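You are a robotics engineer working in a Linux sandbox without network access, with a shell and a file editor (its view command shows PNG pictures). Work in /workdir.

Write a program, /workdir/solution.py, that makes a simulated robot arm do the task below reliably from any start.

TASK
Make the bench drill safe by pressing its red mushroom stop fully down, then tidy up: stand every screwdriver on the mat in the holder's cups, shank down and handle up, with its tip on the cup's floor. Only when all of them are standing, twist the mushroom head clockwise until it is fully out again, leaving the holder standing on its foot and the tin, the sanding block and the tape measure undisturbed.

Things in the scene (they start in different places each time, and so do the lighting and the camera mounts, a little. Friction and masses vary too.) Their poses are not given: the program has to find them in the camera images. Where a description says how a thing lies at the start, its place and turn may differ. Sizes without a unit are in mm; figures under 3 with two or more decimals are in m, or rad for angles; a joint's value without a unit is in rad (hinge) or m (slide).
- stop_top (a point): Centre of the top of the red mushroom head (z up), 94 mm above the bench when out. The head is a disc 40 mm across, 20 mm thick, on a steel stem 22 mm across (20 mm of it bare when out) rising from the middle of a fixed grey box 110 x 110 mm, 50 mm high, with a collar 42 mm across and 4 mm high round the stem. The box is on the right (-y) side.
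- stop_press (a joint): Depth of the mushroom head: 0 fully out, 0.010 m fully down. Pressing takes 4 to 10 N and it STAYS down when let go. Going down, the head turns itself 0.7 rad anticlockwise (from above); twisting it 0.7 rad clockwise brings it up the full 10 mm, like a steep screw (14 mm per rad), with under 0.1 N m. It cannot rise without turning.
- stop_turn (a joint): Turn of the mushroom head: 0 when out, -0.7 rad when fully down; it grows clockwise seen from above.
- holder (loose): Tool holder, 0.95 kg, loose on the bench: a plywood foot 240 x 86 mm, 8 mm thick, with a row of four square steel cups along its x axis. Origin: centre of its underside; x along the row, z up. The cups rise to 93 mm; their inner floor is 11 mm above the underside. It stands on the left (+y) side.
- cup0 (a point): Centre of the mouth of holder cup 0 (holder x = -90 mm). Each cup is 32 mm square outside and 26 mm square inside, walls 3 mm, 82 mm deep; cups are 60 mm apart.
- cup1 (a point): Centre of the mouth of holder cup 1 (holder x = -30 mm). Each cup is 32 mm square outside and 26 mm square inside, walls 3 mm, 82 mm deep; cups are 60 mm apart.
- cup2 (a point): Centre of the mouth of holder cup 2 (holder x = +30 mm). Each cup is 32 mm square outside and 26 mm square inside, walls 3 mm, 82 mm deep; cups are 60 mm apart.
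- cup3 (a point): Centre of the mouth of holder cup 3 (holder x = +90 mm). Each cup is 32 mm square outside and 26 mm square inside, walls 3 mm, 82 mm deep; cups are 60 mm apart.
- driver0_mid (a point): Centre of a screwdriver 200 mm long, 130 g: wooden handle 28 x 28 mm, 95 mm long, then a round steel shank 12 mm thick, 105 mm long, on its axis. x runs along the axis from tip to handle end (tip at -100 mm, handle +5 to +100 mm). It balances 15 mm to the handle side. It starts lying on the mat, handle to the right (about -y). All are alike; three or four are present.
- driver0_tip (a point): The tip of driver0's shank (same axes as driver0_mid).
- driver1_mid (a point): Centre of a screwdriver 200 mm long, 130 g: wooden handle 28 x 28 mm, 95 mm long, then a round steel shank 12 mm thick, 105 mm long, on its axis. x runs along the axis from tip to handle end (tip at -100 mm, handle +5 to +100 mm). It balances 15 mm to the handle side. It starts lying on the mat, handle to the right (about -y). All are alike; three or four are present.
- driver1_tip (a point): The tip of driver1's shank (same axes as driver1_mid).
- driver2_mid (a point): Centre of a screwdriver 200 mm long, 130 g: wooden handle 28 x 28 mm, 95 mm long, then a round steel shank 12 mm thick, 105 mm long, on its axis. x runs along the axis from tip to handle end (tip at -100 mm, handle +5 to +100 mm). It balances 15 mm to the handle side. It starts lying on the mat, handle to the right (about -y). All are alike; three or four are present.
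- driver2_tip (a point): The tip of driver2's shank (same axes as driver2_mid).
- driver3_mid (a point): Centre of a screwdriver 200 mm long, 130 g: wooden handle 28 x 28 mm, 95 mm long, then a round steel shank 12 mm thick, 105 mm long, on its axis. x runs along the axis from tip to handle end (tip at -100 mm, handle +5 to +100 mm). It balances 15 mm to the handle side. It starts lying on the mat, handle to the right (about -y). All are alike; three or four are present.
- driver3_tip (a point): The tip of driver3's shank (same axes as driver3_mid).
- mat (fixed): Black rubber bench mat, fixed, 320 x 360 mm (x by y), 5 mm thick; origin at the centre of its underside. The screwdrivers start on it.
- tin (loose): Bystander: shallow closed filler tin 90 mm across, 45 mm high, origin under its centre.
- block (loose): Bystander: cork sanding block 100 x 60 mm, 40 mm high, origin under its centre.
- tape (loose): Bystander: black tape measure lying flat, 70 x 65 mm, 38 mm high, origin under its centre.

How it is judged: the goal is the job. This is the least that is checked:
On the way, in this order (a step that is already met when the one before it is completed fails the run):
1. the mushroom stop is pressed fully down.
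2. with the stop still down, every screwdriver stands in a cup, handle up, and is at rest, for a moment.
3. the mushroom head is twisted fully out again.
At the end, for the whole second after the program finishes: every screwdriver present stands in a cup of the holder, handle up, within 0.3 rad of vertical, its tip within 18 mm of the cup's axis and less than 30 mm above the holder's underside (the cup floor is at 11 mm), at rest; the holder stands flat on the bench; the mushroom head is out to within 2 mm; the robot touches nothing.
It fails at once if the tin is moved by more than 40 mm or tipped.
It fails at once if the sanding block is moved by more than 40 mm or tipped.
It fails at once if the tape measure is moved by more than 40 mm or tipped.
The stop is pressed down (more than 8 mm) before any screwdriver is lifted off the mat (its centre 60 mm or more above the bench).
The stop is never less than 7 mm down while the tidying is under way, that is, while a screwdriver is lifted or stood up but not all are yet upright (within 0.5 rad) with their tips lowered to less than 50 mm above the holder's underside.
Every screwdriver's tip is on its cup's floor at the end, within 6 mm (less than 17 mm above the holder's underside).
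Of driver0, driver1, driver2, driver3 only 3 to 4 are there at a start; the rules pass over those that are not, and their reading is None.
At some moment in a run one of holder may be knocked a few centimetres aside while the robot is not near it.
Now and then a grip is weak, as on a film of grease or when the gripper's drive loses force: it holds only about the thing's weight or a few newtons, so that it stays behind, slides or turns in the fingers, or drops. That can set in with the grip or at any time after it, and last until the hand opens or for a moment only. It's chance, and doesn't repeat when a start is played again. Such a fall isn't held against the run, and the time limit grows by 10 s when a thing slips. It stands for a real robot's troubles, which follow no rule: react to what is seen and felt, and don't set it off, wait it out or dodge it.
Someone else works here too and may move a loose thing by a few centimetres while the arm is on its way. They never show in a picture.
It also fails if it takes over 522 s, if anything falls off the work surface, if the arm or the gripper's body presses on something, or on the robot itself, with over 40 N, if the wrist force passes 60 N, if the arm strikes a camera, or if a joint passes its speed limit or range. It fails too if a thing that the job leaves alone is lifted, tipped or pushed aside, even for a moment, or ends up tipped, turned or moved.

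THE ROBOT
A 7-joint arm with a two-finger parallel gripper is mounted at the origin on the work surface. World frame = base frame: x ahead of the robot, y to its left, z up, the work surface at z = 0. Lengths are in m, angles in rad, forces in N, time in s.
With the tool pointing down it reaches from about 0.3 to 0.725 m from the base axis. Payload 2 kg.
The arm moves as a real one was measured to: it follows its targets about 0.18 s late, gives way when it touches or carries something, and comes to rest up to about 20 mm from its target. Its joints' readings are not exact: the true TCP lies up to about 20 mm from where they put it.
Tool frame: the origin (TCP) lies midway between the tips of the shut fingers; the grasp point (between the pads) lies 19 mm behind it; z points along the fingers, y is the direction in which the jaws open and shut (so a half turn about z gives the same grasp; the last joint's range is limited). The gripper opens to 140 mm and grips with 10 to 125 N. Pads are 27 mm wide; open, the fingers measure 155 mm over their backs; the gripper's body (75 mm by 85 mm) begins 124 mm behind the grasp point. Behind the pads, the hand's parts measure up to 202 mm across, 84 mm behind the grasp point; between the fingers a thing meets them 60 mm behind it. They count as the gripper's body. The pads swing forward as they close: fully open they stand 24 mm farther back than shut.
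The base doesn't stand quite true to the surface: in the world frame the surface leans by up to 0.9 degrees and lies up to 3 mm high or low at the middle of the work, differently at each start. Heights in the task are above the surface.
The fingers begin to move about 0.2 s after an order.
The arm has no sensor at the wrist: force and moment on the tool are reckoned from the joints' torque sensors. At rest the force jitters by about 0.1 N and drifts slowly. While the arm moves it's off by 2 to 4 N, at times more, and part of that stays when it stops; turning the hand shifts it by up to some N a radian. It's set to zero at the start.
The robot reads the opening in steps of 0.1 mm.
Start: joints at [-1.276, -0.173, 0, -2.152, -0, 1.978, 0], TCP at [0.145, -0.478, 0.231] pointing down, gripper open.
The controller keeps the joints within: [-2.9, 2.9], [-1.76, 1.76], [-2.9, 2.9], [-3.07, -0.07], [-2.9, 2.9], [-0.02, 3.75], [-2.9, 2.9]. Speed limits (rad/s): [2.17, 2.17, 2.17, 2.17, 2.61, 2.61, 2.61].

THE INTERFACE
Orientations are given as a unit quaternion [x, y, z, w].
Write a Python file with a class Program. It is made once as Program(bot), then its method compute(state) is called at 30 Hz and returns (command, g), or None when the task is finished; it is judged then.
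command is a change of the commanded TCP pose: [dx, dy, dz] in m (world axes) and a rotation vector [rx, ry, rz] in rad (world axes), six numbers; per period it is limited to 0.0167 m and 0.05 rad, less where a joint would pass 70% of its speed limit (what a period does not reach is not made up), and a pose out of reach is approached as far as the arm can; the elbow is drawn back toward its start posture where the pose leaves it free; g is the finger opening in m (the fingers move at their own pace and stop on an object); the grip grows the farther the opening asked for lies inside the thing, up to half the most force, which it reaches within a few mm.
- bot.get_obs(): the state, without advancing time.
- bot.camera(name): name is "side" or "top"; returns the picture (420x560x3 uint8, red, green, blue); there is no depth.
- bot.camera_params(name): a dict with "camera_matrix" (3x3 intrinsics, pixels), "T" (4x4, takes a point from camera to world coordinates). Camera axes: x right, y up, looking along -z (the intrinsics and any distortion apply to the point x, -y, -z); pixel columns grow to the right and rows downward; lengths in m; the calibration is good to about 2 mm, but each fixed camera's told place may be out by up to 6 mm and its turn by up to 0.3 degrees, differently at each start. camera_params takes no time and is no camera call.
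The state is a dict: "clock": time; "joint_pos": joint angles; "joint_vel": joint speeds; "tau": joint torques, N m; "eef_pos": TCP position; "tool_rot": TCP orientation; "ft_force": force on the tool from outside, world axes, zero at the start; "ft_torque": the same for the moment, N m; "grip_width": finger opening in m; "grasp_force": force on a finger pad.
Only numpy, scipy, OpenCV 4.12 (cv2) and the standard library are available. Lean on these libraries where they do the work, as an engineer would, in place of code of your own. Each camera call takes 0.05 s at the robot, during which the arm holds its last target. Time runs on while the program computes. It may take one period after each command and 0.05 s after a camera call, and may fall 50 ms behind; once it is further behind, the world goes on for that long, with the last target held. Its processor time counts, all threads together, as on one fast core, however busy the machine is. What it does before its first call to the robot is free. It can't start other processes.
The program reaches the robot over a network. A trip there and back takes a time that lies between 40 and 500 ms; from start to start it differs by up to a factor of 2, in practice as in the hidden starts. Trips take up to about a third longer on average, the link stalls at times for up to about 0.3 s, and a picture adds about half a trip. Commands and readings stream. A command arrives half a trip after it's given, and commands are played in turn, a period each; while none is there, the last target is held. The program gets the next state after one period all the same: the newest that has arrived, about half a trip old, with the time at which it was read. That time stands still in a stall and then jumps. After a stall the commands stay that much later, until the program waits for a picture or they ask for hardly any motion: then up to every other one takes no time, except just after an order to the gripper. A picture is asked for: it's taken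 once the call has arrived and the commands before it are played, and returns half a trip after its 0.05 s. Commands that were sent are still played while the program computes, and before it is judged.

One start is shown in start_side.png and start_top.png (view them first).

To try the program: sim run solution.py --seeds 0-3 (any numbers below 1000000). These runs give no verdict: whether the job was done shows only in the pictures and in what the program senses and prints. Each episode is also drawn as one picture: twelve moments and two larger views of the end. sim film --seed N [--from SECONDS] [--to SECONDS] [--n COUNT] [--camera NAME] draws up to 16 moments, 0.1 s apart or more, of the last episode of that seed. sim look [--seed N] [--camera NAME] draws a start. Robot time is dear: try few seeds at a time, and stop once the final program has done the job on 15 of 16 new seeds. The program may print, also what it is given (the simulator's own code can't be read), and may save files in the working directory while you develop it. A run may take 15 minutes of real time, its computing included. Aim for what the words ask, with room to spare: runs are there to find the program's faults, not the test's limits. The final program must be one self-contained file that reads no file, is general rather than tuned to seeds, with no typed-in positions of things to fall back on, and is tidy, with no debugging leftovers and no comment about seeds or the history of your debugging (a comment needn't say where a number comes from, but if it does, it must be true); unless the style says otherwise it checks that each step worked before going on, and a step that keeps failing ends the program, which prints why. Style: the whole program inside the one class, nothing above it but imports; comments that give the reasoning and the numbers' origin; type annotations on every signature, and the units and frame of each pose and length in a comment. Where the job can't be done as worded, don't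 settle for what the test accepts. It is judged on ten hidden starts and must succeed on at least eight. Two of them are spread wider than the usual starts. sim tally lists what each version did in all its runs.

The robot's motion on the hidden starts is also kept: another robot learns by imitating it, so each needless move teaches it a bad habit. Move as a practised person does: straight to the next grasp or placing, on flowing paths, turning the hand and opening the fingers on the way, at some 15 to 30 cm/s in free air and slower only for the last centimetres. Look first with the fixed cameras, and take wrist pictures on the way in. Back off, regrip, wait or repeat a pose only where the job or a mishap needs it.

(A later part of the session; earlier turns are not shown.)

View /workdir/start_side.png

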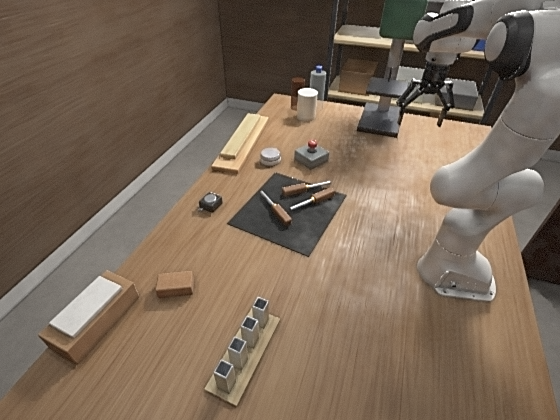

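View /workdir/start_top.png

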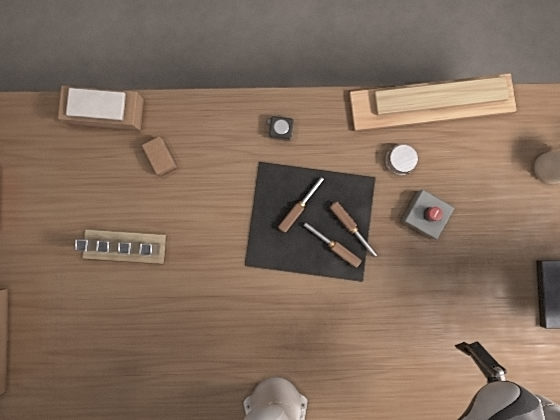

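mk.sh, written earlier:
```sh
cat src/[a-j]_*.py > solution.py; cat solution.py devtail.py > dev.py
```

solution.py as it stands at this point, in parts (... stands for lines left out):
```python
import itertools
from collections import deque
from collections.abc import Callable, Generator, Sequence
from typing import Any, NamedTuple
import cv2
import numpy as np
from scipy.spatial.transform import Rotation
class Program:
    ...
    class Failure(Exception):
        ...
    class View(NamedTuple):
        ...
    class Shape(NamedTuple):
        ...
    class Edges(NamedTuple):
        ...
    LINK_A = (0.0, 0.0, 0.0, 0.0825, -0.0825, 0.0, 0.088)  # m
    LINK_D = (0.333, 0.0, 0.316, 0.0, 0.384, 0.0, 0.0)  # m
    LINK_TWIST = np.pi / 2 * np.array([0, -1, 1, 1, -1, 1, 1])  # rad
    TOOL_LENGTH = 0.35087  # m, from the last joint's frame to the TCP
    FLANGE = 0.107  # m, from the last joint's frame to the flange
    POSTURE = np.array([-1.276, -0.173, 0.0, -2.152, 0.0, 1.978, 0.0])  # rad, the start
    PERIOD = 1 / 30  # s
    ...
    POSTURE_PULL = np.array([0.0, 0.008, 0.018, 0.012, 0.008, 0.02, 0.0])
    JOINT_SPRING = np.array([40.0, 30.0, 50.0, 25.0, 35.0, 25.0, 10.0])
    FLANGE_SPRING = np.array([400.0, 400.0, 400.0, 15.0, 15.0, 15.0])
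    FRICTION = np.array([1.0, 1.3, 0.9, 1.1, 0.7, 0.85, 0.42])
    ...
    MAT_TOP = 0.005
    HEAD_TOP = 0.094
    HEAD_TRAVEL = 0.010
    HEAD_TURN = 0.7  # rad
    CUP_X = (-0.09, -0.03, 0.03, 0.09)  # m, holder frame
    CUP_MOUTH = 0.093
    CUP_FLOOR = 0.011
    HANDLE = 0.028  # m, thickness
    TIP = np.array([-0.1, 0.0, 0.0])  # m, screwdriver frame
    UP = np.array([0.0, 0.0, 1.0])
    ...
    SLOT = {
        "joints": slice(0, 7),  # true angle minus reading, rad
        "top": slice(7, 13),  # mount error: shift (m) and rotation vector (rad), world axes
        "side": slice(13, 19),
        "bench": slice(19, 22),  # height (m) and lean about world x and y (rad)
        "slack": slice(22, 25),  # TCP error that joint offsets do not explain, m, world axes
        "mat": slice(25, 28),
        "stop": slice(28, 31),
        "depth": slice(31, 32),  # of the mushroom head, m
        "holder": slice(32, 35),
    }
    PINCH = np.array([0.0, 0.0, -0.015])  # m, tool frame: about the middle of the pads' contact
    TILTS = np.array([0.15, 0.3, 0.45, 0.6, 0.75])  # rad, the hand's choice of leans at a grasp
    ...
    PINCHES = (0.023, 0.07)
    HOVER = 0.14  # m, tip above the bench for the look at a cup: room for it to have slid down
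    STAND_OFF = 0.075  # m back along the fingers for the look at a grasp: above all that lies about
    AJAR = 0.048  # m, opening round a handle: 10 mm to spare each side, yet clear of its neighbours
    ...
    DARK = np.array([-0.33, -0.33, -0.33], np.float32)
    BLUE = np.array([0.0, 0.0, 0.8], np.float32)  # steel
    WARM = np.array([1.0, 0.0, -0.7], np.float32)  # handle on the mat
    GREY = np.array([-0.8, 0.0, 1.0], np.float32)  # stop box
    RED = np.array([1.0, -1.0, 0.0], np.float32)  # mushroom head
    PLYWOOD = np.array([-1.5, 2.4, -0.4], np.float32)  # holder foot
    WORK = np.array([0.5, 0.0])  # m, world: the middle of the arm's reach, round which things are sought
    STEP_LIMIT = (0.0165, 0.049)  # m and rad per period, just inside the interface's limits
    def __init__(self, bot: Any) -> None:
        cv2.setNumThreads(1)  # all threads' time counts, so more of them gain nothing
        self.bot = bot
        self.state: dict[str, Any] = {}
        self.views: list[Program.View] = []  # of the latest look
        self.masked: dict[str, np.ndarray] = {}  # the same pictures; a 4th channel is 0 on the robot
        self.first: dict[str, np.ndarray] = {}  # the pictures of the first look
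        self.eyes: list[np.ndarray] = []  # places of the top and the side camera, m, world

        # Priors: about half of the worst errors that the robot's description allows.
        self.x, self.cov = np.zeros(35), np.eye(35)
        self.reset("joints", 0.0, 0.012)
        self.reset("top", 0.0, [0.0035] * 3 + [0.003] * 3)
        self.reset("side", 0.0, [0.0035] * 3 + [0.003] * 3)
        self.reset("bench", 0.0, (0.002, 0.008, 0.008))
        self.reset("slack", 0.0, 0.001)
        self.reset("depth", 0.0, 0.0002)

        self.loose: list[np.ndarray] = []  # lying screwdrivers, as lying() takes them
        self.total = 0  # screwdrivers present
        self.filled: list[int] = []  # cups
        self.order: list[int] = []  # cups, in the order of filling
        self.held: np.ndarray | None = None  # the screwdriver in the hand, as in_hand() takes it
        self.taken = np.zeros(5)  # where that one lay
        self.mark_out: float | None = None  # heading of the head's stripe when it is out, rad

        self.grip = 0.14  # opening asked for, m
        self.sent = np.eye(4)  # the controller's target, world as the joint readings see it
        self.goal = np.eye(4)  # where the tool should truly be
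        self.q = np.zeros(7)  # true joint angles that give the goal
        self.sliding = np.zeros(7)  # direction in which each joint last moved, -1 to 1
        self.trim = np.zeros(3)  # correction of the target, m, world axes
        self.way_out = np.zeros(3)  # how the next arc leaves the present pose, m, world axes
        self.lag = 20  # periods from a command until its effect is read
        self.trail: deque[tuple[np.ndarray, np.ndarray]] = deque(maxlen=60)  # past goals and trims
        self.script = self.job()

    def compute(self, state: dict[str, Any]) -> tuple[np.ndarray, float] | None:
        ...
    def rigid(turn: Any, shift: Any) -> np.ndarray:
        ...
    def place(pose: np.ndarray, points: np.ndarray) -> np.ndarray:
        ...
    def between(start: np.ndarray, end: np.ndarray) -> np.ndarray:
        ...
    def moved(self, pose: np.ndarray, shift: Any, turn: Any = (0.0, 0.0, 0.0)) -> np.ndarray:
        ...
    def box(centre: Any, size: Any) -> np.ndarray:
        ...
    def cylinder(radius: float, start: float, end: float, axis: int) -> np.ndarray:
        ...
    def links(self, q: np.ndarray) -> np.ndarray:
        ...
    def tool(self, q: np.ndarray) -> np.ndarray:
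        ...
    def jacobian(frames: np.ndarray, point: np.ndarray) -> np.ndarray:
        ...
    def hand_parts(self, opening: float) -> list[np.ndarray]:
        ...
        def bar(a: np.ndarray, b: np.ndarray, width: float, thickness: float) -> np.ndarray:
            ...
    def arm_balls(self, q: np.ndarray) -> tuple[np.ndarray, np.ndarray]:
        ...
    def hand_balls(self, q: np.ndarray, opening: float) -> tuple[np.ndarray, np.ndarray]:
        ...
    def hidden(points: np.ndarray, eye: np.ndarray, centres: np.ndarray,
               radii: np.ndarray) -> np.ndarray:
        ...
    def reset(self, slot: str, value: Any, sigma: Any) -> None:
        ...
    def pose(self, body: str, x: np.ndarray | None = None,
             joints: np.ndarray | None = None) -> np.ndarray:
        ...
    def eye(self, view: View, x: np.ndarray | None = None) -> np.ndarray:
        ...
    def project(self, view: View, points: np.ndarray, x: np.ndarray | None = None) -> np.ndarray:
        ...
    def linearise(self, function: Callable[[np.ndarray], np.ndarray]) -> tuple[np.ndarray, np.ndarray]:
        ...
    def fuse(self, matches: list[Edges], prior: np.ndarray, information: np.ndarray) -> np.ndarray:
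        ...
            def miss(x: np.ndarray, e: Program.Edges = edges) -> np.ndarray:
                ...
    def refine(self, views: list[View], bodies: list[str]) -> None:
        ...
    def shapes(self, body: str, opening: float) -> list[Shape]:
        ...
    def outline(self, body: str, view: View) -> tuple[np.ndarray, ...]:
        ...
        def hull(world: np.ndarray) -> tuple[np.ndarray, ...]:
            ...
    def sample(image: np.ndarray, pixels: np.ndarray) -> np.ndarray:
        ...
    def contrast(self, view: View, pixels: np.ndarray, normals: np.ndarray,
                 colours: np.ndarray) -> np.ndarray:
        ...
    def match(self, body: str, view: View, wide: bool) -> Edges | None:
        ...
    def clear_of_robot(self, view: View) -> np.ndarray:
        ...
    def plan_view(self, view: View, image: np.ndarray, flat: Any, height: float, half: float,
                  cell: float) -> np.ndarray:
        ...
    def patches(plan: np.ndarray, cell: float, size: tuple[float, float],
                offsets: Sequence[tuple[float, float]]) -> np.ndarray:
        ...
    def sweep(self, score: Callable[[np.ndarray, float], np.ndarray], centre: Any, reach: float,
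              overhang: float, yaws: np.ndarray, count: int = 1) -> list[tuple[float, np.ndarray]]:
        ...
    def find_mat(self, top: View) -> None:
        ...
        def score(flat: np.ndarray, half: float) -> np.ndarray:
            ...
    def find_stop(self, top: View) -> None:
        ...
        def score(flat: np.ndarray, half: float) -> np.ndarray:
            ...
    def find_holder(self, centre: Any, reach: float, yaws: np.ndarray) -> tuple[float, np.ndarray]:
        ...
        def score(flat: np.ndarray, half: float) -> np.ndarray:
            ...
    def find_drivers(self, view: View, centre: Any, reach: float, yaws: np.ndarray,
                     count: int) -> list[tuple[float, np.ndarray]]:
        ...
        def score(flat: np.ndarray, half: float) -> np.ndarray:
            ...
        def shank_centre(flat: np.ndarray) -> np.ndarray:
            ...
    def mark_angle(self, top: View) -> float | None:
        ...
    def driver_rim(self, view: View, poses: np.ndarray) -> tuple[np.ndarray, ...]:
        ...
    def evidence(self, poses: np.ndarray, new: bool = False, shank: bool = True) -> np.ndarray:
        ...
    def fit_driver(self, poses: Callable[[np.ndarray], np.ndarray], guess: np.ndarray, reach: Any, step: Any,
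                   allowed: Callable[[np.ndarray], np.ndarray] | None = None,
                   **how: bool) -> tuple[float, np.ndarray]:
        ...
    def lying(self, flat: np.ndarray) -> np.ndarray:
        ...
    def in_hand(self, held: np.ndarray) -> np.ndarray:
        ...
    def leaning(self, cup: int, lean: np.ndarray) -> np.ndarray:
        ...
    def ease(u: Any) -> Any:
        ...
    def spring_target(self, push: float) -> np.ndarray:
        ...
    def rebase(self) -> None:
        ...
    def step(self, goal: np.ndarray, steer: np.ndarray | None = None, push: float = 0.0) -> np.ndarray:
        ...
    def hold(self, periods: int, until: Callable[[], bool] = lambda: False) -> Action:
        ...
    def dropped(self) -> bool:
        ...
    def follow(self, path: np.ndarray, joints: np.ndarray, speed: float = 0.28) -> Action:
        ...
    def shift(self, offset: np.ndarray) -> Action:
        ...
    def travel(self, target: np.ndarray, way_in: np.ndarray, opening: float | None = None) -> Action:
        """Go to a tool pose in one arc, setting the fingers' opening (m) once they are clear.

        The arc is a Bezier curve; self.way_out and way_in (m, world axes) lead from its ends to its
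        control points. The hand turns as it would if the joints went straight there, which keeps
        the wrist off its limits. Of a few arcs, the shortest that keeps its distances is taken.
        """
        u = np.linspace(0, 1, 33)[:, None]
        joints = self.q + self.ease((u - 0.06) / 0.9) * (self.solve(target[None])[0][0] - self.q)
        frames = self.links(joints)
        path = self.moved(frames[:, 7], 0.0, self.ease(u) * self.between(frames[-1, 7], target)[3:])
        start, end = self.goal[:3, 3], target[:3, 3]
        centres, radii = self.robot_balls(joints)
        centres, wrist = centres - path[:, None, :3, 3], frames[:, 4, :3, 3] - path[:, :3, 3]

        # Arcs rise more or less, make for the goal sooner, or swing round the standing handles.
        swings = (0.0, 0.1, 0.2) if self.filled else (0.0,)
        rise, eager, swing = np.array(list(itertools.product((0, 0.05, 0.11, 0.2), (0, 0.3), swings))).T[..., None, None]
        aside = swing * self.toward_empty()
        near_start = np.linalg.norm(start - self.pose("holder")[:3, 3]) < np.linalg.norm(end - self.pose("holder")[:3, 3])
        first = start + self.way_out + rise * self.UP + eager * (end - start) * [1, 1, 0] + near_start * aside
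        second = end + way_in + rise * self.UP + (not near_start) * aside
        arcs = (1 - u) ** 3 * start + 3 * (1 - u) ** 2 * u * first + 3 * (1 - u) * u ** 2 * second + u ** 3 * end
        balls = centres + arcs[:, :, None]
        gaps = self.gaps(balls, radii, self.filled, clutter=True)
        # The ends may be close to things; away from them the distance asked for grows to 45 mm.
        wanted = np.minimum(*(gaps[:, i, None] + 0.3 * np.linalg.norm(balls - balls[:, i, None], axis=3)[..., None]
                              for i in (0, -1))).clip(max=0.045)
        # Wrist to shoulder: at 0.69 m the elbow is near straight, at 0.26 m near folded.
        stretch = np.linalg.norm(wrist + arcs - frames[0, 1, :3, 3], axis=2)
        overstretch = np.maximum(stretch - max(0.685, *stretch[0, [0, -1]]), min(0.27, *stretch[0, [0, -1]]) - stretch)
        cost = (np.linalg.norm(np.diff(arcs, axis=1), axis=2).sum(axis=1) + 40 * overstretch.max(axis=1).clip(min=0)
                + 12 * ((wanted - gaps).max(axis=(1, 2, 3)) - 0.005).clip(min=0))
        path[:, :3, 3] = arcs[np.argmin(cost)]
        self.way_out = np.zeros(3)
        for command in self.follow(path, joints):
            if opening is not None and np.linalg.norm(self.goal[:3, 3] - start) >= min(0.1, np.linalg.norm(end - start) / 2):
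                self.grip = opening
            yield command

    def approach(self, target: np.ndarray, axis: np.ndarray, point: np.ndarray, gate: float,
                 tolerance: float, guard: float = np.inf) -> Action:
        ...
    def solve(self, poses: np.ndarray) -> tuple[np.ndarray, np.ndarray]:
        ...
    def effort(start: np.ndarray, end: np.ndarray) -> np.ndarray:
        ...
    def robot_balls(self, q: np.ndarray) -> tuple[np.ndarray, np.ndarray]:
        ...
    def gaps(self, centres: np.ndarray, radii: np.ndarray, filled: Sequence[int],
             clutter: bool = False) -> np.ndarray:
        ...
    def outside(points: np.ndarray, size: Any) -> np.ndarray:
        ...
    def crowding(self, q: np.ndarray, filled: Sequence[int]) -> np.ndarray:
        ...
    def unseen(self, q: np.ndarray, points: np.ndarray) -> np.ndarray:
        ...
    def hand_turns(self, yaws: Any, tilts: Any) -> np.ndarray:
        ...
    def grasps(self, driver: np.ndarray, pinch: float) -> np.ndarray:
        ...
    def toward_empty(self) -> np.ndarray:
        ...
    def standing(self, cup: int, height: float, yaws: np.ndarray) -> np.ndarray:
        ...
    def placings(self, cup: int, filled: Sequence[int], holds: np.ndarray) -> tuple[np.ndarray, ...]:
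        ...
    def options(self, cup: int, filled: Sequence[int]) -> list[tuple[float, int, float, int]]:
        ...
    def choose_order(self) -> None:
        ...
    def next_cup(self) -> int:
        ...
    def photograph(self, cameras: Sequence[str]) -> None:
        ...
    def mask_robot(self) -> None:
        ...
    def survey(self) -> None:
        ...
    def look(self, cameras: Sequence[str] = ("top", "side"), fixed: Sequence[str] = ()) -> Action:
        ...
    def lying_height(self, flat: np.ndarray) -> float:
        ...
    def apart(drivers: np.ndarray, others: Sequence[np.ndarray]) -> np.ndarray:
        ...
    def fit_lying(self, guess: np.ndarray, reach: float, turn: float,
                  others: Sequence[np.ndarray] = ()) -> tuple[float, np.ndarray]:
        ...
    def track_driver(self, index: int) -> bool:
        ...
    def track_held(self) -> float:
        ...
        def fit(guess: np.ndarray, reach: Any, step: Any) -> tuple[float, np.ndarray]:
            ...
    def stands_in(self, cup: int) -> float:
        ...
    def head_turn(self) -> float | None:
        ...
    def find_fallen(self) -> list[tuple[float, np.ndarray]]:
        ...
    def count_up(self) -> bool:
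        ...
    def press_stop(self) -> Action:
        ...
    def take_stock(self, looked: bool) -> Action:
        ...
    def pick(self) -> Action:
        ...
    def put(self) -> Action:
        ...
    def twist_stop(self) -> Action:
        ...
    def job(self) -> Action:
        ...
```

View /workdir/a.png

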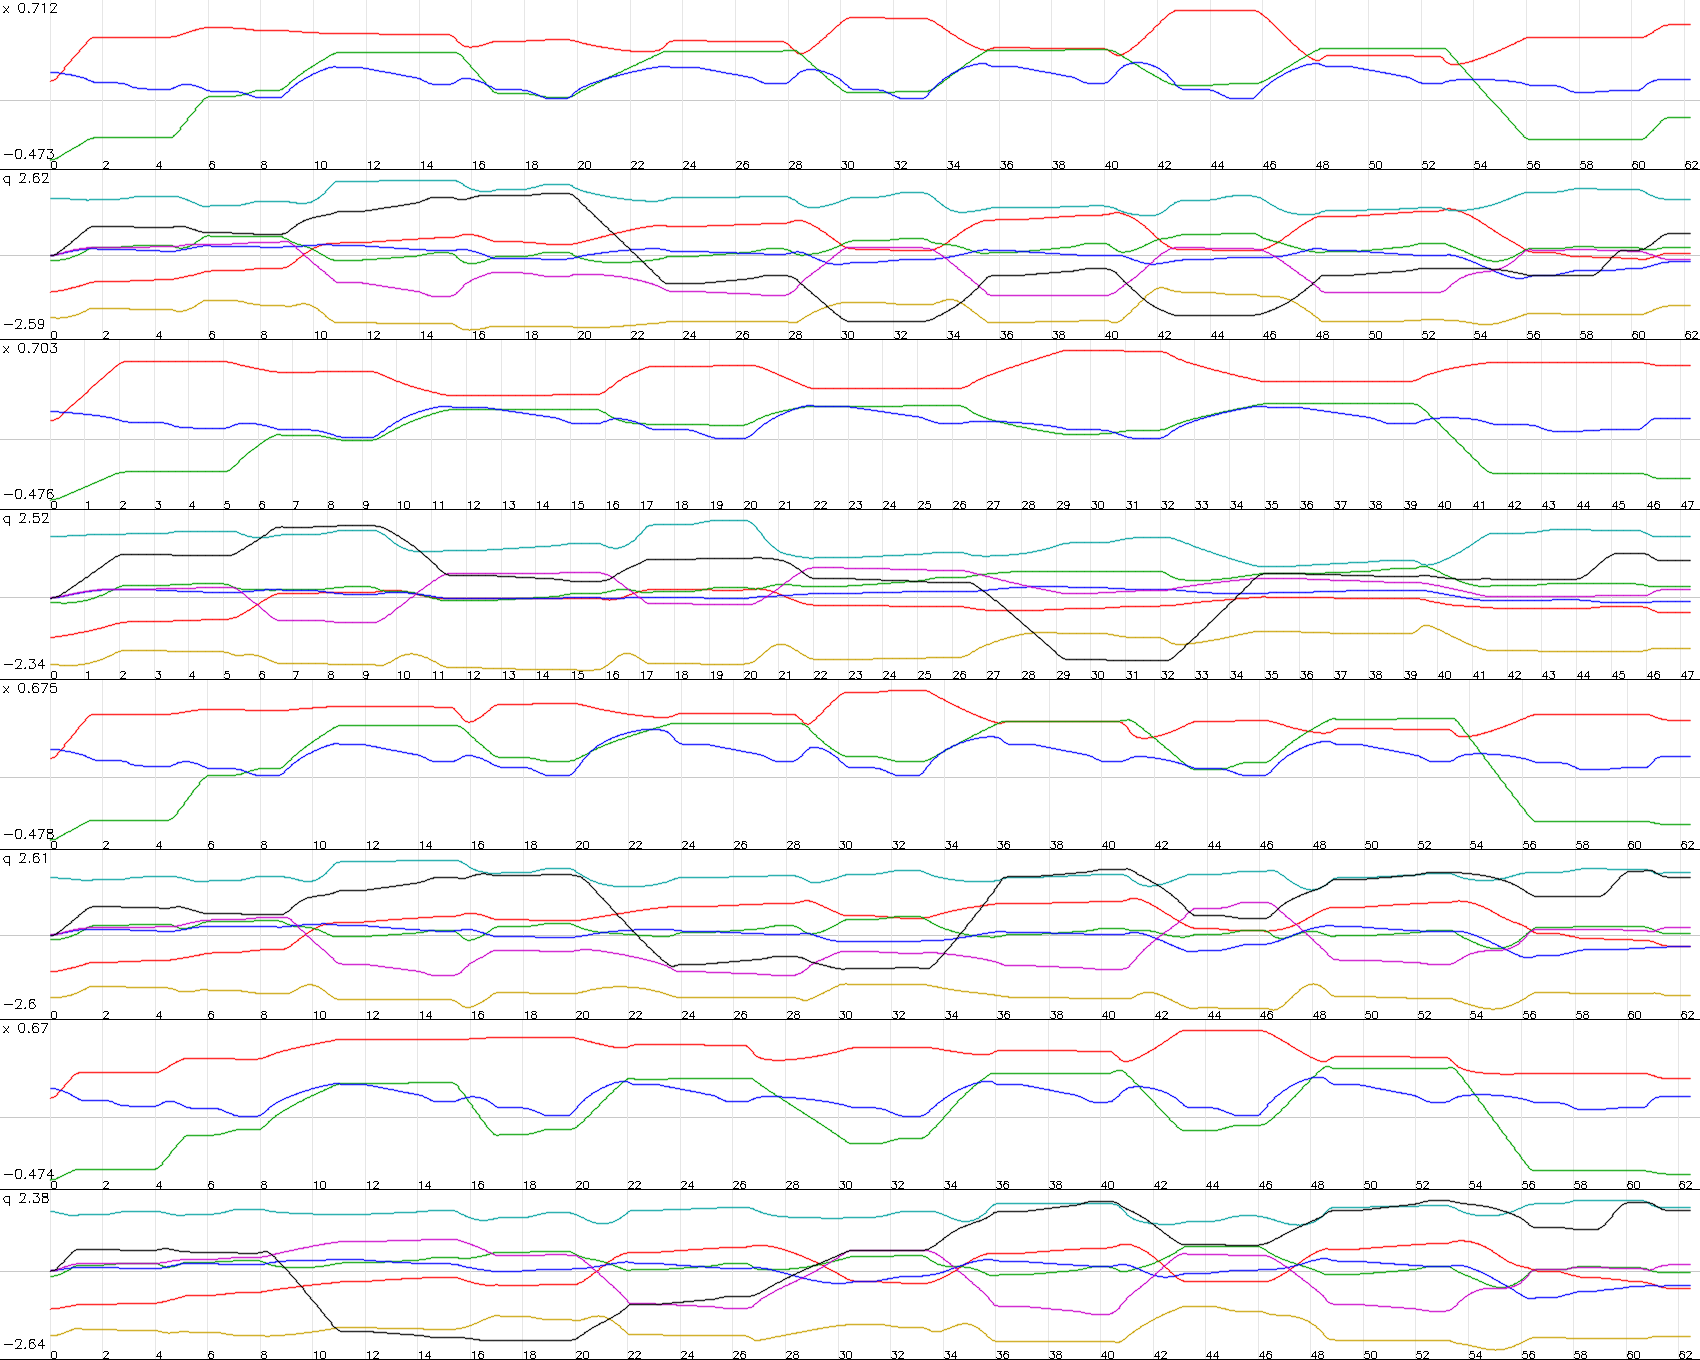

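```bash
cd /workdir; cat > ed.py <<'E'
def sub(f,*ab):
    f='src/'+f+'.py';s=open(f).read()
    for a,b in zip(ab[::2],ab[1::2]):
        assert a in s,(f,a);s=s.replace(a,b)
    open(f,'w').write(s)
def cut(f,a,b,new=''):
    f='src/'+f+'.py';s=open(f).read();i=s.index(a);j=s.index(b,i) if b else len(s);open(f,'w').write(s[:i]+new+s[j:])
E
python3 - <<'E'
from ed import *
sub('g_motion','''        self.way_out = np.zeros(3)
        for command''','''        for _ in range(3):  # the joint angles along the chosen arc, which set its pace
            frames = self.links(joints)
            inverse = np.linalg.pinv(self.jacobian(frames, frames[:, 7, :3, 3]), rcond=0.02)
            joints = joints + (inverse @ self.between(frames[:, 7], path)[..., None])[..., 0].clip(-0.4, 0.4)
        self.way_out = np.zeros(3)
        for command''','at 0.69 m the elbow is near straight, at 0.26 m near folded','beyond 0.685 m the elbow is nearly straight, within 0.33 m nearly folded','min(0.27,','min(0.33,')
E
sh mk.sh; export OMP_NUM_THREADS=1 OPENBLAS_NUM_THREADS=1; python3 dry.py 100 | grep -v Done; sim run dev.py --seeds 0-2
```

```text
0 4 T=59 len=5.46 zmax=0.27 qd=1.19 q4[-2.69,-1.61] q5 1.42 q6 2.53 q7 2.37 q7len 14.8 cpu 2.1 [2.49 0.21 0.21 0.06] 0.0022 a0.75 u[1. 0.] a0.60 u[0.6 0. ] a0.75 u[0.6 0. ] a0.30 u[0. 0.]
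1 4 T=62 len=5.67 zmax=0.26 qd=1.10 q4[-2.55,-0.88] q5 1.12 q6 2.77 q7 2.27 q7len 19.3 cpu 1.7 [1.9  0.22 0.21 0.06] 0.0020 a0.30 u[0.2 0. ] a0.45 u[0. 0.] a0.30 u[0. 0.] a0.15 u[0. 0.]
2 4 T=64 len=6.77 zmax=0.37 qd=1.16 q4[-2.61,-1.77] q5 1.34 q6 2.39 q7 2.42 q7len 15.9 cpu 2.0 [2.47 0.22 0.2  0.06] 0.0021 a0.75 u[0. 0.] a0.45 u[0. 0.] a0.60 u[0. 0.] a0.60 u[0. 0.]
3 4 T=300 len=4.27 zmax=0.37 qd=47937.62 q4[-1062.24,451.84] q5 1887.02 q6 598.13 q7 1907.06 q7len 23111.4 cpu 1.8 [2.13 0.19 0.18 0.01] 0.0020 a0.15 u[0. 0.] a0.15 u[0. 0.]
4 4 T=59 len=5.80 zmax=0.27 qd=1.16 q4[-2.77,-1.17] q5 1.35 q6 2.81 q7 2.22 q7len 12.0 cpu 1.8 [2.17 0.2  0.19 0.06] 0.0020 a0.60 u[0.8 0. ] a0.75 u[0.  0.4] a0.60 u[0.4 0. ] a0.15 u[0. 0.]
5 4 T=64 len=6.91 zmax=0.26 qd=1.35 q4[-2.67,-1.43] q5 1.50 q6 2.58 q7 2.30 q7len 14.2 cpu 1.8 [2.11 0.18 0.18 0.06] 0.0020 a0.45 u[0.6 0. ] a0.60 u[0. 0.] a0.60 u[0. 0.] a0.60 u[0. 0.]
6 4 T=60 len=5.07 zmax=0.27 qd=46.66 q4[-2.62,1.07] q5 1.14 q6 2.78 q7 2.36 q7len 17.6 cpu 1.8 [2.24 0.22 0.2  0.05] 0.0018 a0.15 u[0. 0.] a0.45 u[0. 0.] a0.45 u[0. 0.] a0.45 u[0. 0.]
7 4 T=62 len=6.01 zmax=0.26 qd=1.08 q4[-2.54,-0.99] q5 1.38 q6 2.77 q7 2.30 q7len 17.8 cpu 1.7 [2.14 0.21 0.2  0.04] 0.0019 a0.45 u[0.4 0. ] a0.45 u[0.4 0. ] a0.30 u[0. 0.] a0.15 u[0. 0.]
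8 4 T=61 len=6.10 zmax=0.27 qd=1.10 q4[-2.72,-1.32] q5 1.31 q6 2.83 q7 2.35 q7len 17.7 cpu 1.2 [1.37 0.12 0.09 0.04] 0.0011 a0.30 u[0.2 0. ] a0.30 u[0.2 0. ] a0.45 u[0.4 0. ] a0.15 u[0. 0.]
9 4 T=61 len=6.19 zmax=0.27 qd=1.20 q4[-2.78,-1.35] q5 1.42 q6 2.79 q7 2.32 q7len 15.7 cpu 1.1 [1.24 0.11 0.09 0.03] 0.0010 a0.60 u[0. 0.] a0.45 u[0.4 0. ] a0.15 u[0.2 0. ] a0.15 u[0. 0.]
10 4 T=62 len=6.11 zmax=0.27 qd=1.13 q4[-2.63,-1.00] q5 1.23 q6 2.79 q7 2.30 q7len 16.0 cpu 1.4 [1.71 0.17 0.17 0.06] 0.0021 a0.30 u[0.2 0. ] a0.30 u[0.2 0. ] a0.15 u[0. 0.] a0.15 u[0. 0.]
11 4 T=61 len=5.74 zmax=0.26 qd=1.14 q4[-2.71,-1.10] q5 1.30 q6 2.76 q7 2.64 q7len 17.4 cpu 1.9 [2.32 0.22 0.21 0.06] 0.0022 a0.30 u[0. 0.] a0.15 u[0. 0.] a0.45 u[0. 0.] a0.45 u[0. 0.]
seed 0: ran (94.47 s, 1.91 s of it while the program computed)
  peaks (forces smoothed over 0.04 s; joint_speed as a share of its limit): {'wrist_N': 22.37, 'joint_speed': 0.47}; upsets: ['holder knocked at 50.9 s']
  printed:
    [0] t=1.4 cpu=1.95 off=[ 150.  -473.4  219.9] trim=[0. 0. 0.] hol=[0.4244 0.3962 2.966 ] q=[-1.27 -0.16  0.   -2.16  0.01  1.99 -0.  ]
    [1] t=5.7 cpu=0.58 off=[ 1.1 -1.  -7.4] trim=[0. 0. 0.] hol=[0.4255 0.3955 2.9656] q=[-0.9   0.3   0.21 -1.84  0.26  1.97  1.01]
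        approach True 5.7+0.9s trim [-0. -0. -0.]
    [2] t=11.4 cpu=0.44 off=[-1.6  3.7 -3.2] trim=[-0. -0. -0.] hol=[0.4265 0.3959 2.9674] q=[-0.54  0.68  0.33 -1.58  0.4   1.73  0.79]
        head_turn () -> None    0.00s
        track_driver (0,) -> True    0.02s
        approach True 11.4+1.2s trim [-0.7  0.1 -0.3]
    [3] t=17.9 cpu=0.33 off=[ 3.5 -8.7  7.3] trim=[-1.  0. -0.] hol=[0.4254 0.3959 2.966 ] q=[ 0.42 -0.19  0.35 -2.34 -0.89  2.56  1.46]
        track_held () -> 0.001 [ 0.0254 -0.0141  0.7503] > [ 0.0269 -0.0162  0.749 ] 0.08s
        approach True 17.9+3.5s trim [-0.5 -0.7 -0.1]
    [4] t=25.0 cpu=0.15 off=[ 4.9 -2.5 -0.5] trim=[-1. -1. -0.] hol=[0.4245 0.3954 2.9681] q=[ 0.47 -0.02 -0.1  -2.45 -0.63  2.29  2.1 ]
        head_turn () -> 0.715    0.00s
        track_driver (2,) -> True    0.01s
        stands_in (0,) -> 1.101    0.02s
        approach True 25.0+1.5s trim [-0.1 -1.4  0.5]
    [5] t=33.9 cpu=0.35 off=[-2.1 -3.2 -6.1] trim=[-0. -1.  0.] hol=[0.4244 0.3964 2.9645] q=[ 0.98 -0.01  0.18 -2.26 -1.23  1.98 -1.  ]
        track_held () -> 0.006 [0.0262 0.0106 2.6977] > [0.0272 0.0106 2.7039] 0.08s
        approach True 33.9+4.6s trim [ 2.6  1.  -3.1]
    [6] t=43.8 cpu=0.30 off=[-2.7  3.1 -3.7] trim=[ 3.  1. -3.] hol=[0.4245 0.3966 2.9629] q=[ 0.25  0.51 -0.26 -1.64  0.29  2.03 -2.29]
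        head_turn () -> 0.715    0.00s
        track_driver (1,) -> True    0.01s
        stands_in (1,) -> 1.311    0.03s
        approach True 43.8+1.6s trim [-0.6 -1.  -0.1]
    [7] t=49.8 cpu=0.35 off=[-1.1  1.9 11.5] trim=[-1. -1. -0.] hol=[0.4252 0.3971 2.9617] q=[ 0.59  0.35  0.03 -1.53 -0.36  1.51 -1.79]
        stands_in (0,) -> 0.731    0.04s
        stands_in (1,) -> 0.995    0.04s
        stands_in (2,) -> -0.935    0.04s
        stands_in (3,) -> -1.661    0.04s
        count_up () -> True ([[0.696, 0.147, 5.22, 0.019, 0.0], [0.633, 0.083, 5.315, 0.019, 0.0]], [0, 1]) > ([[0.698, 0.147, 5.225, 0.019, 0.0], [0.634, 0.083, 5.31, 0.019, 0.0]], [1, 0]) 0.19s
    [8] t=53.3 cpu=0.24 off=[ 1.6 -2.2 -7.1] trim=[0. 0. 0.] hol=[0.4345 0.3659 2.9859] q=[ 0.08  0.52 -0.08 -1.61  0.2   2.04 -2.27]
        head_turn () -> 0.712    0.00s
        track_driver (1,) -> True    0.01s
        stands_in (0,) -> 0.713    0.02s
        approach True 53.3+1.1s trim [-1.1 -0.3  0. ]
    [9] t=60.0 cpu=0.31 off=[0.8 1.  1.1] trim=[-1. -0.  0.] hol=[0.4344 0.3657 2.9868] q=[ 1.09  0.04  0.26 -2.41 -1.42  1.7  -0.69]
        track_held () -> 0.001 [0.0209 0.0085 2.9881] > [0.0221 0.0056 2.9868] 0.08s
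        approach True 60.0+3.4s trim [ 0.1 -0.2 -0. ]
    [10] t=69.1 cpu=0.16 off=[-0.2 -0.6 -2.6] trim=[ 0. -0. -0.] hol=[0.4343 0.3656 2.9857] q=[ 0.22  0.74 -0.17 -1.25  0.27  1.9  -2.08]
        head_turn () -> 0.712    0.00s
        track_driver (0,) -> True    0.01s
        stands_in (2,) -> 1.821    0.02s
        approach True 69.1+1.1s trim [-1.6 -0.9 -0.1]
    [11] t=76.5 cpu=0.37 off=[-0.1 -3.4  1.7] trim=[-2. -1. -0.] hol=[0.4343 0.3655 2.9878] q=[ 1.26  0.04  0.26 -2.42 -1.3   1.6  -0.68]
        track_held () -> 0.002 [0.0222 0.0092 2.9922] > [0.0247 0.0079 2.9897] 0.11s
        approach True 76.5+4.0s trim [-0.  -2.2 -0.4]
    [12] t=86.7 cpu=0.25 off=[-2.9 -3.3  2.3] trim=[-0. -2. -0.] hol=[0.4342 0.3653 2.9889] q=[ 0.03  0.23 -0.62 -2.    0.15  2.18 -0.4 ]
        stands_in (1,) -> 1.922    0.04s
        stands_in (0,) -> 1.694    0.04s
        stands_in (2,) -> 1.16    0.04s
        stands_in (3,) -> 0.561    0.04s
        stands_in (0,) -> 1.694    0.04s
        stands_in (1,) -> 1.922    0.04s
        stands_in (2,) -> 1.16    0.04s
        stands_in (3,) -> 0.561    0.04s
        count_up () -> True ([], [1, 0, 2, 3]) > ([], [1, 0, 2, 3]) 0.15s
        approach True 86.7+1.0s trim [-0.5 -0.3 -0.4]
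    [13] t=92.8 cpu=0.05 off=[3.6 4.9 1.5] trim=[-0. -0. -0.] hol=[0.4342 0.3653 2.9889] q=[-0.09  0.28 -0.04 -1.75 -0.19  1.95  1.06]
        head_turn () -> -0.01    0.00s
    Done: the screwdrivers stand in the holder and the stop is out again.
    dump run_1799220249.72
seed 1: ran (59.76 s, 1.83 s of it while the program computed)
  peaks (forces smoothed over 0.04 s; joint_speed as a share of its limit): {'wrist_N': 21.61, 'joint_speed': 0.45}; upsets: ['holder knocked at 42.0 s']
  printed:
    [0] t=1.1 cpu=2.07 off=[ 145.5 -475.8  217.7] trim=[0. 0. 0.] hol=[0.4351 0.2675 0.4108] q=[-1.28 -0.15 -0.01 -2.16  0.02  1.99 -0.01]
    [1] t=5.4 cpu=0.48 off=[ 9.2 12.2 -3.1] trim=[0. 0. 0.] hol=[0.4415 0.2649 0.4135] q=[-0.75  0.42  0.25 -1.69  0.28  2.08  1.42]
        approach True 5.4+1.3s trim [ 2.9 -0.2 -0.4]
    [2] t=11.2 cpu=0.31 off=[1.6 1.5 1. ] trim=[ 3. -0. -0.] hol=[0.4409 0.2647 0.4088] q=[ 0.17  0.28  0.23 -2.1  -0.72  2.03  2.31]
        head_turn () -> 0.733    0.00s
        track_driver (0,) -> True    0.75s
        approach True 11.2+1.7s trim [-0.6  3.1 -2.4]
    [3] t=17.5 cpu=0.46 off=[ 1.1 -2.9 -1.6] trim=[-1.  3. -2.] hol=[0.4408 0.2651 0.4156] q=[ 0.09 -0.07 -0.14 -2.25  0.77  1.54  0.75]
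        track_held () -> 0.009 [0.0234 0.0096 2.5402] > [0.0254 0.0082 2.549 ] 0.08s
        approach True 17.5+2.9s trim [-0.1 -0.1 -0.1]
    [4] t=24.3 cpu=0.39 off=[-2.7  4.3 -2.5] trim=[-0. -0. -0.] hol=[0.441  0.2653 0.4124] q=[ 0.25  0.2   0.03 -2.13 -0.2   2.36  1.26]
        head_turn () -> 0.735    0.00s
        track_driver (1,) -> True    0.02s
        stands_in (0,) -> 0.83    0.04s
        approach True 24.3+1.5s trim [-0.2  1.8 -0.3]
    [5] t=30.4 cpu=0.42 off=[ 1.3 -1.4  0.9] trim=[-0.  2. -0.] hol=[0.4407 0.2657 0.4147] q=[-0.23  0.4   0.13 -1.95  0.96  1.29  0.64]
        track_held () -> 0.006 [0.0233 0.0056 2.9908] > [0.0215 0.0069 2.9846] 0.10s
        approach True 30.4+3.1s trim [-3.2 -1.3 -0.3]
    [6] t=38.6 cpu=0.38 off=[-2.4  1.2  1.8] trim=[-3. -1. -0.] hol=[0.44   0.2656 0.4143] q=[-0.36  0.88  0.39 -1.11  0.11  1.75 -1.98]
        head_turn () -> 0.734    0.00s
        track_driver (0,) -> True    0.02s
        stands_in (1,) -> 2.076    0.05s
        approach True 38.6+1.5s trim [-2.2 -0.5 -0.4]
    [7] t=45.5 cpu=0.33 off=[-0.8 -1.5 -1.1] trim=[-2. -0. -0.] hol=[0.4229 0.2423 0.4001] q=[-0.08  0.56  0.17 -1.48  0.72  1.26  0.78]
        track_held () -> 0.01 [0.0218 0.0063 2.6903] > [0.0215 0.0054 2.7003] 0.08s
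        approach True 45.5+3.1s trim [-0.8  1.7 -0.5]
    [8] t=53.0 cpu=0.31 off=[-2.   0.6 -0.7] trim=[-1.  2. -0.] hol=[0.4231 0.2425 0.4048] q=[-0.41  0.42 -0.01 -1.68  0.02  2.09  0.63]
        stands_in (0,) -> 2.15    0.02s
        stands_in (1,) -> 2.216    0.03s
        stands_in (2,) -> 1.526    0.02s
        approach True 53.0+1.0s trim [-0.3 -0.1 -0.1]
    [9] t=58.1 cpu=0.12 off=[-6.3 -7.9  8.5] trim=[-0. -0. -0.] hol=[0.4234 0.2429 0.4053] q=[-0.54  0.36 -0.06 -1.62  0.22  1.96  1.22]
        head_turn () -> 0.002    0.00s
    Done: the screwdrivers stand in the holder and the stop is out again.
    dump run_1799220249.94
seed 2: ran (71.9 s, 2.79 s of it while the program computed)
  peaks (forces smoothed over 0.04 s; joint_speed as a share of its limit): {'wrist_N': 23.78, 'joint_speed': 0.45}; upsets: ['holder was moved 19 mm at 23.8 s', 'holder knocked at 49.8 s']
  printed:
    [0] t=0.8 cpu=1.87 off=[ 148.1 -478.5  220.6] trim=[0. 0. 0.] hol=[0.4548 0.4307 2.8544] q=[-1.27 -0.15 -0.   -2.15  0.01  1.99 -0.01]
    [1] t=4.5 cpu=0.53 off=[ 7.5  6.5 -4.8] trim=[0. 0. 0.] hol=[0.4585 0.4287 2.8577] q=[-0.92  0.34  0.21 -1.78  0.26  1.94  0.98]
        approach True 4.5+1.3s trim [ 1.2  0.9 -1.2]
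    [2] t=10.2 cpu=0.55 off=[ 0.5 -3.1 -0.3] trim=[ 1.  1. -1.] hol=[0.4579 0.4285 2.8575] q=[-0.87  0.35  0.13 -1.75  0.28  1.91  0.98]
        approach True 10.2+0.9s trim [-0.5  0.4  0.1]
    [3] t=15.0 cpu=0.39 off=[-0.3  5.  -0.9] trim=[-1.  0.  0.] hol=[0.4583 0.4283 2.8589] q=[-0.61  0.46  0.31 -1.92  0.54  1.89  0.74]
        head_turn () -> 0.709    0.00s
        track_driver (1,) -> True    0.02s
        approach True 15.0+1.5s trim [-0.2 -0.4 -0.6]
    [4] t=21.1 cpu=0.47 off=[  3.6 -12.8   1. ] trim=[-0. -0. -1.] hol=[0.4567 0.4296 2.8558] q=[ 0.43 -0.06  0.34 -2.23 -0.96  2.54  1.51]
        track_held () -> 0.017 [ 0.0252 -0.0108  0.7493] > [ 0.0334 -0.0157  0.7661] 0.08s
        approach True 21.1+2.8s trim [ 0.4 -0.3 -0.1]
    [5] t=27.1 cpu=0.09 off=[ 5.5 -5.  -0.6] trim=[ 0. -0. -0.] hol=[0.4563 0.429  2.8559] q=[ 0.55  0.31 -0.07 -2.   -0.54  2.16  2.07]
        head_turn () -> 0.707    0.00s
        track_driver (1,) -> True    0.01s
        stands_in (0,) -> 0.0    0.02s
        approach True 27.1+1.3s trim [ 1.1 -2.4 -0. ]
    [6] t=34.9 cpu=0.33 off=[-2.4 -0.1 -5.2] trim=[ 1. -2. -0.] hol=[0.4648 0.4457 2.8542] q=[ 1.04  0.1   0.1  -2.15 -1.28  1.97 -0.99]
        track_held () -> 0.013 [0.0269 0.0098 2.703 ] > [0.0262 0.0109 2.7155] 0.08s
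        approach True 34.9+2.9s trim [ 0.2 -1.4 -2.4]
    [7] t=41.4 cpu=0.04 off=[ 0.4 -2.   0.9] trim=[ 0. -1. -2.] hol=[0.4651 0.4458 2.8543] q=[ 0.76  0.56 -0.31 -1.71 -0.54  2.15 -1.17]
        head_turn () -> 0.707    0.00s
        track_driver (1,) -> True    0.01s
        stands_in (1,) -> 0.0    0.02s
        approach True 41.4+1.1s trim [-1.  -0.1 -1.6]
    [8] t=48.0 cpu=0.23 off=[-0.   0.9 -1.2] trim=[-1. -0. -2.] hol=[0.4649 0.4458 2.8538] q=[ 1.18  0.09  0.01 -2.07 -1.06  1.98  2.02]
        track_held () -> 0.001 [ 0.0281 -0.0085  0.5882] > [ 0.0294 -0.0083  0.5869] 0.05s
        approach True 48.0+2.9s trim [ 0.5 -2.1  0.1]
    [9] t=54.8 cpu=0.10 off=[-9.3 -2.4  1.9] trim=[ 1. -2.  0.] hol=[0.492  0.4271 2.8533] q=[ 0.49 -0.14 -0.7  -2.61  0.71  2.32  0.97]
        head_turn () -> 0.709    0.00s
        track_driver (0,) -> True    0.01s
        stands_in (2,) -> 0.021    0.01s
        approach True 54.8+1.3s trim [-2.5 -1.2 -2.5]
    [10] t=61.1 cpu=0.31 off=[ 3.8  1.6 -3.1] trim=[-2. -1. -2.] hol=[0.4919 0.4267 2.859 ] q=[ 0.96  0.04  0.27 -2.12 -1.04  1.99  2.02]
        track_held () -> 0.009 [ 0.0237 -0.0059  0.6006] > [ 0.0264 -0.0074  0.6093] 0.09s
        approach True 61.1+2.8s trim [ 0.7 -0.8  0.1]
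    [11] t=69.1 cpu=0.33 off=[-0.4 -6.2  1.5] trim=[ 1. -1.  0.] hol=[0.4919 0.4269 2.8602] q=[-0.06  0.26 -0.58 -1.97  0.15  2.18  1.38]
        stands_in (0,) -> 0.593    0.04s
        stands_in (1,) -> 2.244    0.04s
        stands_in (2,) -> 0.45    0.05s
        stands_in (3,) -> 1.321    0.04s
        stands_in (0,) -> 0.593    0.04s
        stands_in (1,) -> 2.244    0.04s
        stands_in (2,) -> 0.45    0.04s
        stands_in (3,) -> 1.321    0.04s
        find_fallen () -> [(np.float64(2.4864582680165768), array([0.6474, 0.4216, 0.99  , 0.014 , 0.    ])), (np.float64(0.19764657318592072), array([0.612 , 0.4535, 1.455 , 0.014 , 0.    ])), (np.float64(-0.3307411000132561), array([ 0.5981,  0.3647, -0.7953,  0.0895,  0.1042])), (np.float64(-0.7609458863735199), array([0.6101, 0.335 , 5.5575, 0.014 , 0.    ]))]    4.36s
        count_up () -> True ([], [0, 1, 2, 3]) > ([[0.647, 0.422, 0.99, 0.014, 0.0]], [1, 3, 0]) 4.53s
    Giving up: a screwdriver lies where the hand cannot get at it.
    dump run_1799220249.73
seed 0 drawn, picture: /workdir/pics/film_18_0.png
seed 1 drawn, picture: /workdir/pics/film_18_1.png
seed 2 drawn, picture: /workdir/pics/film_18_2.png
3 run
```

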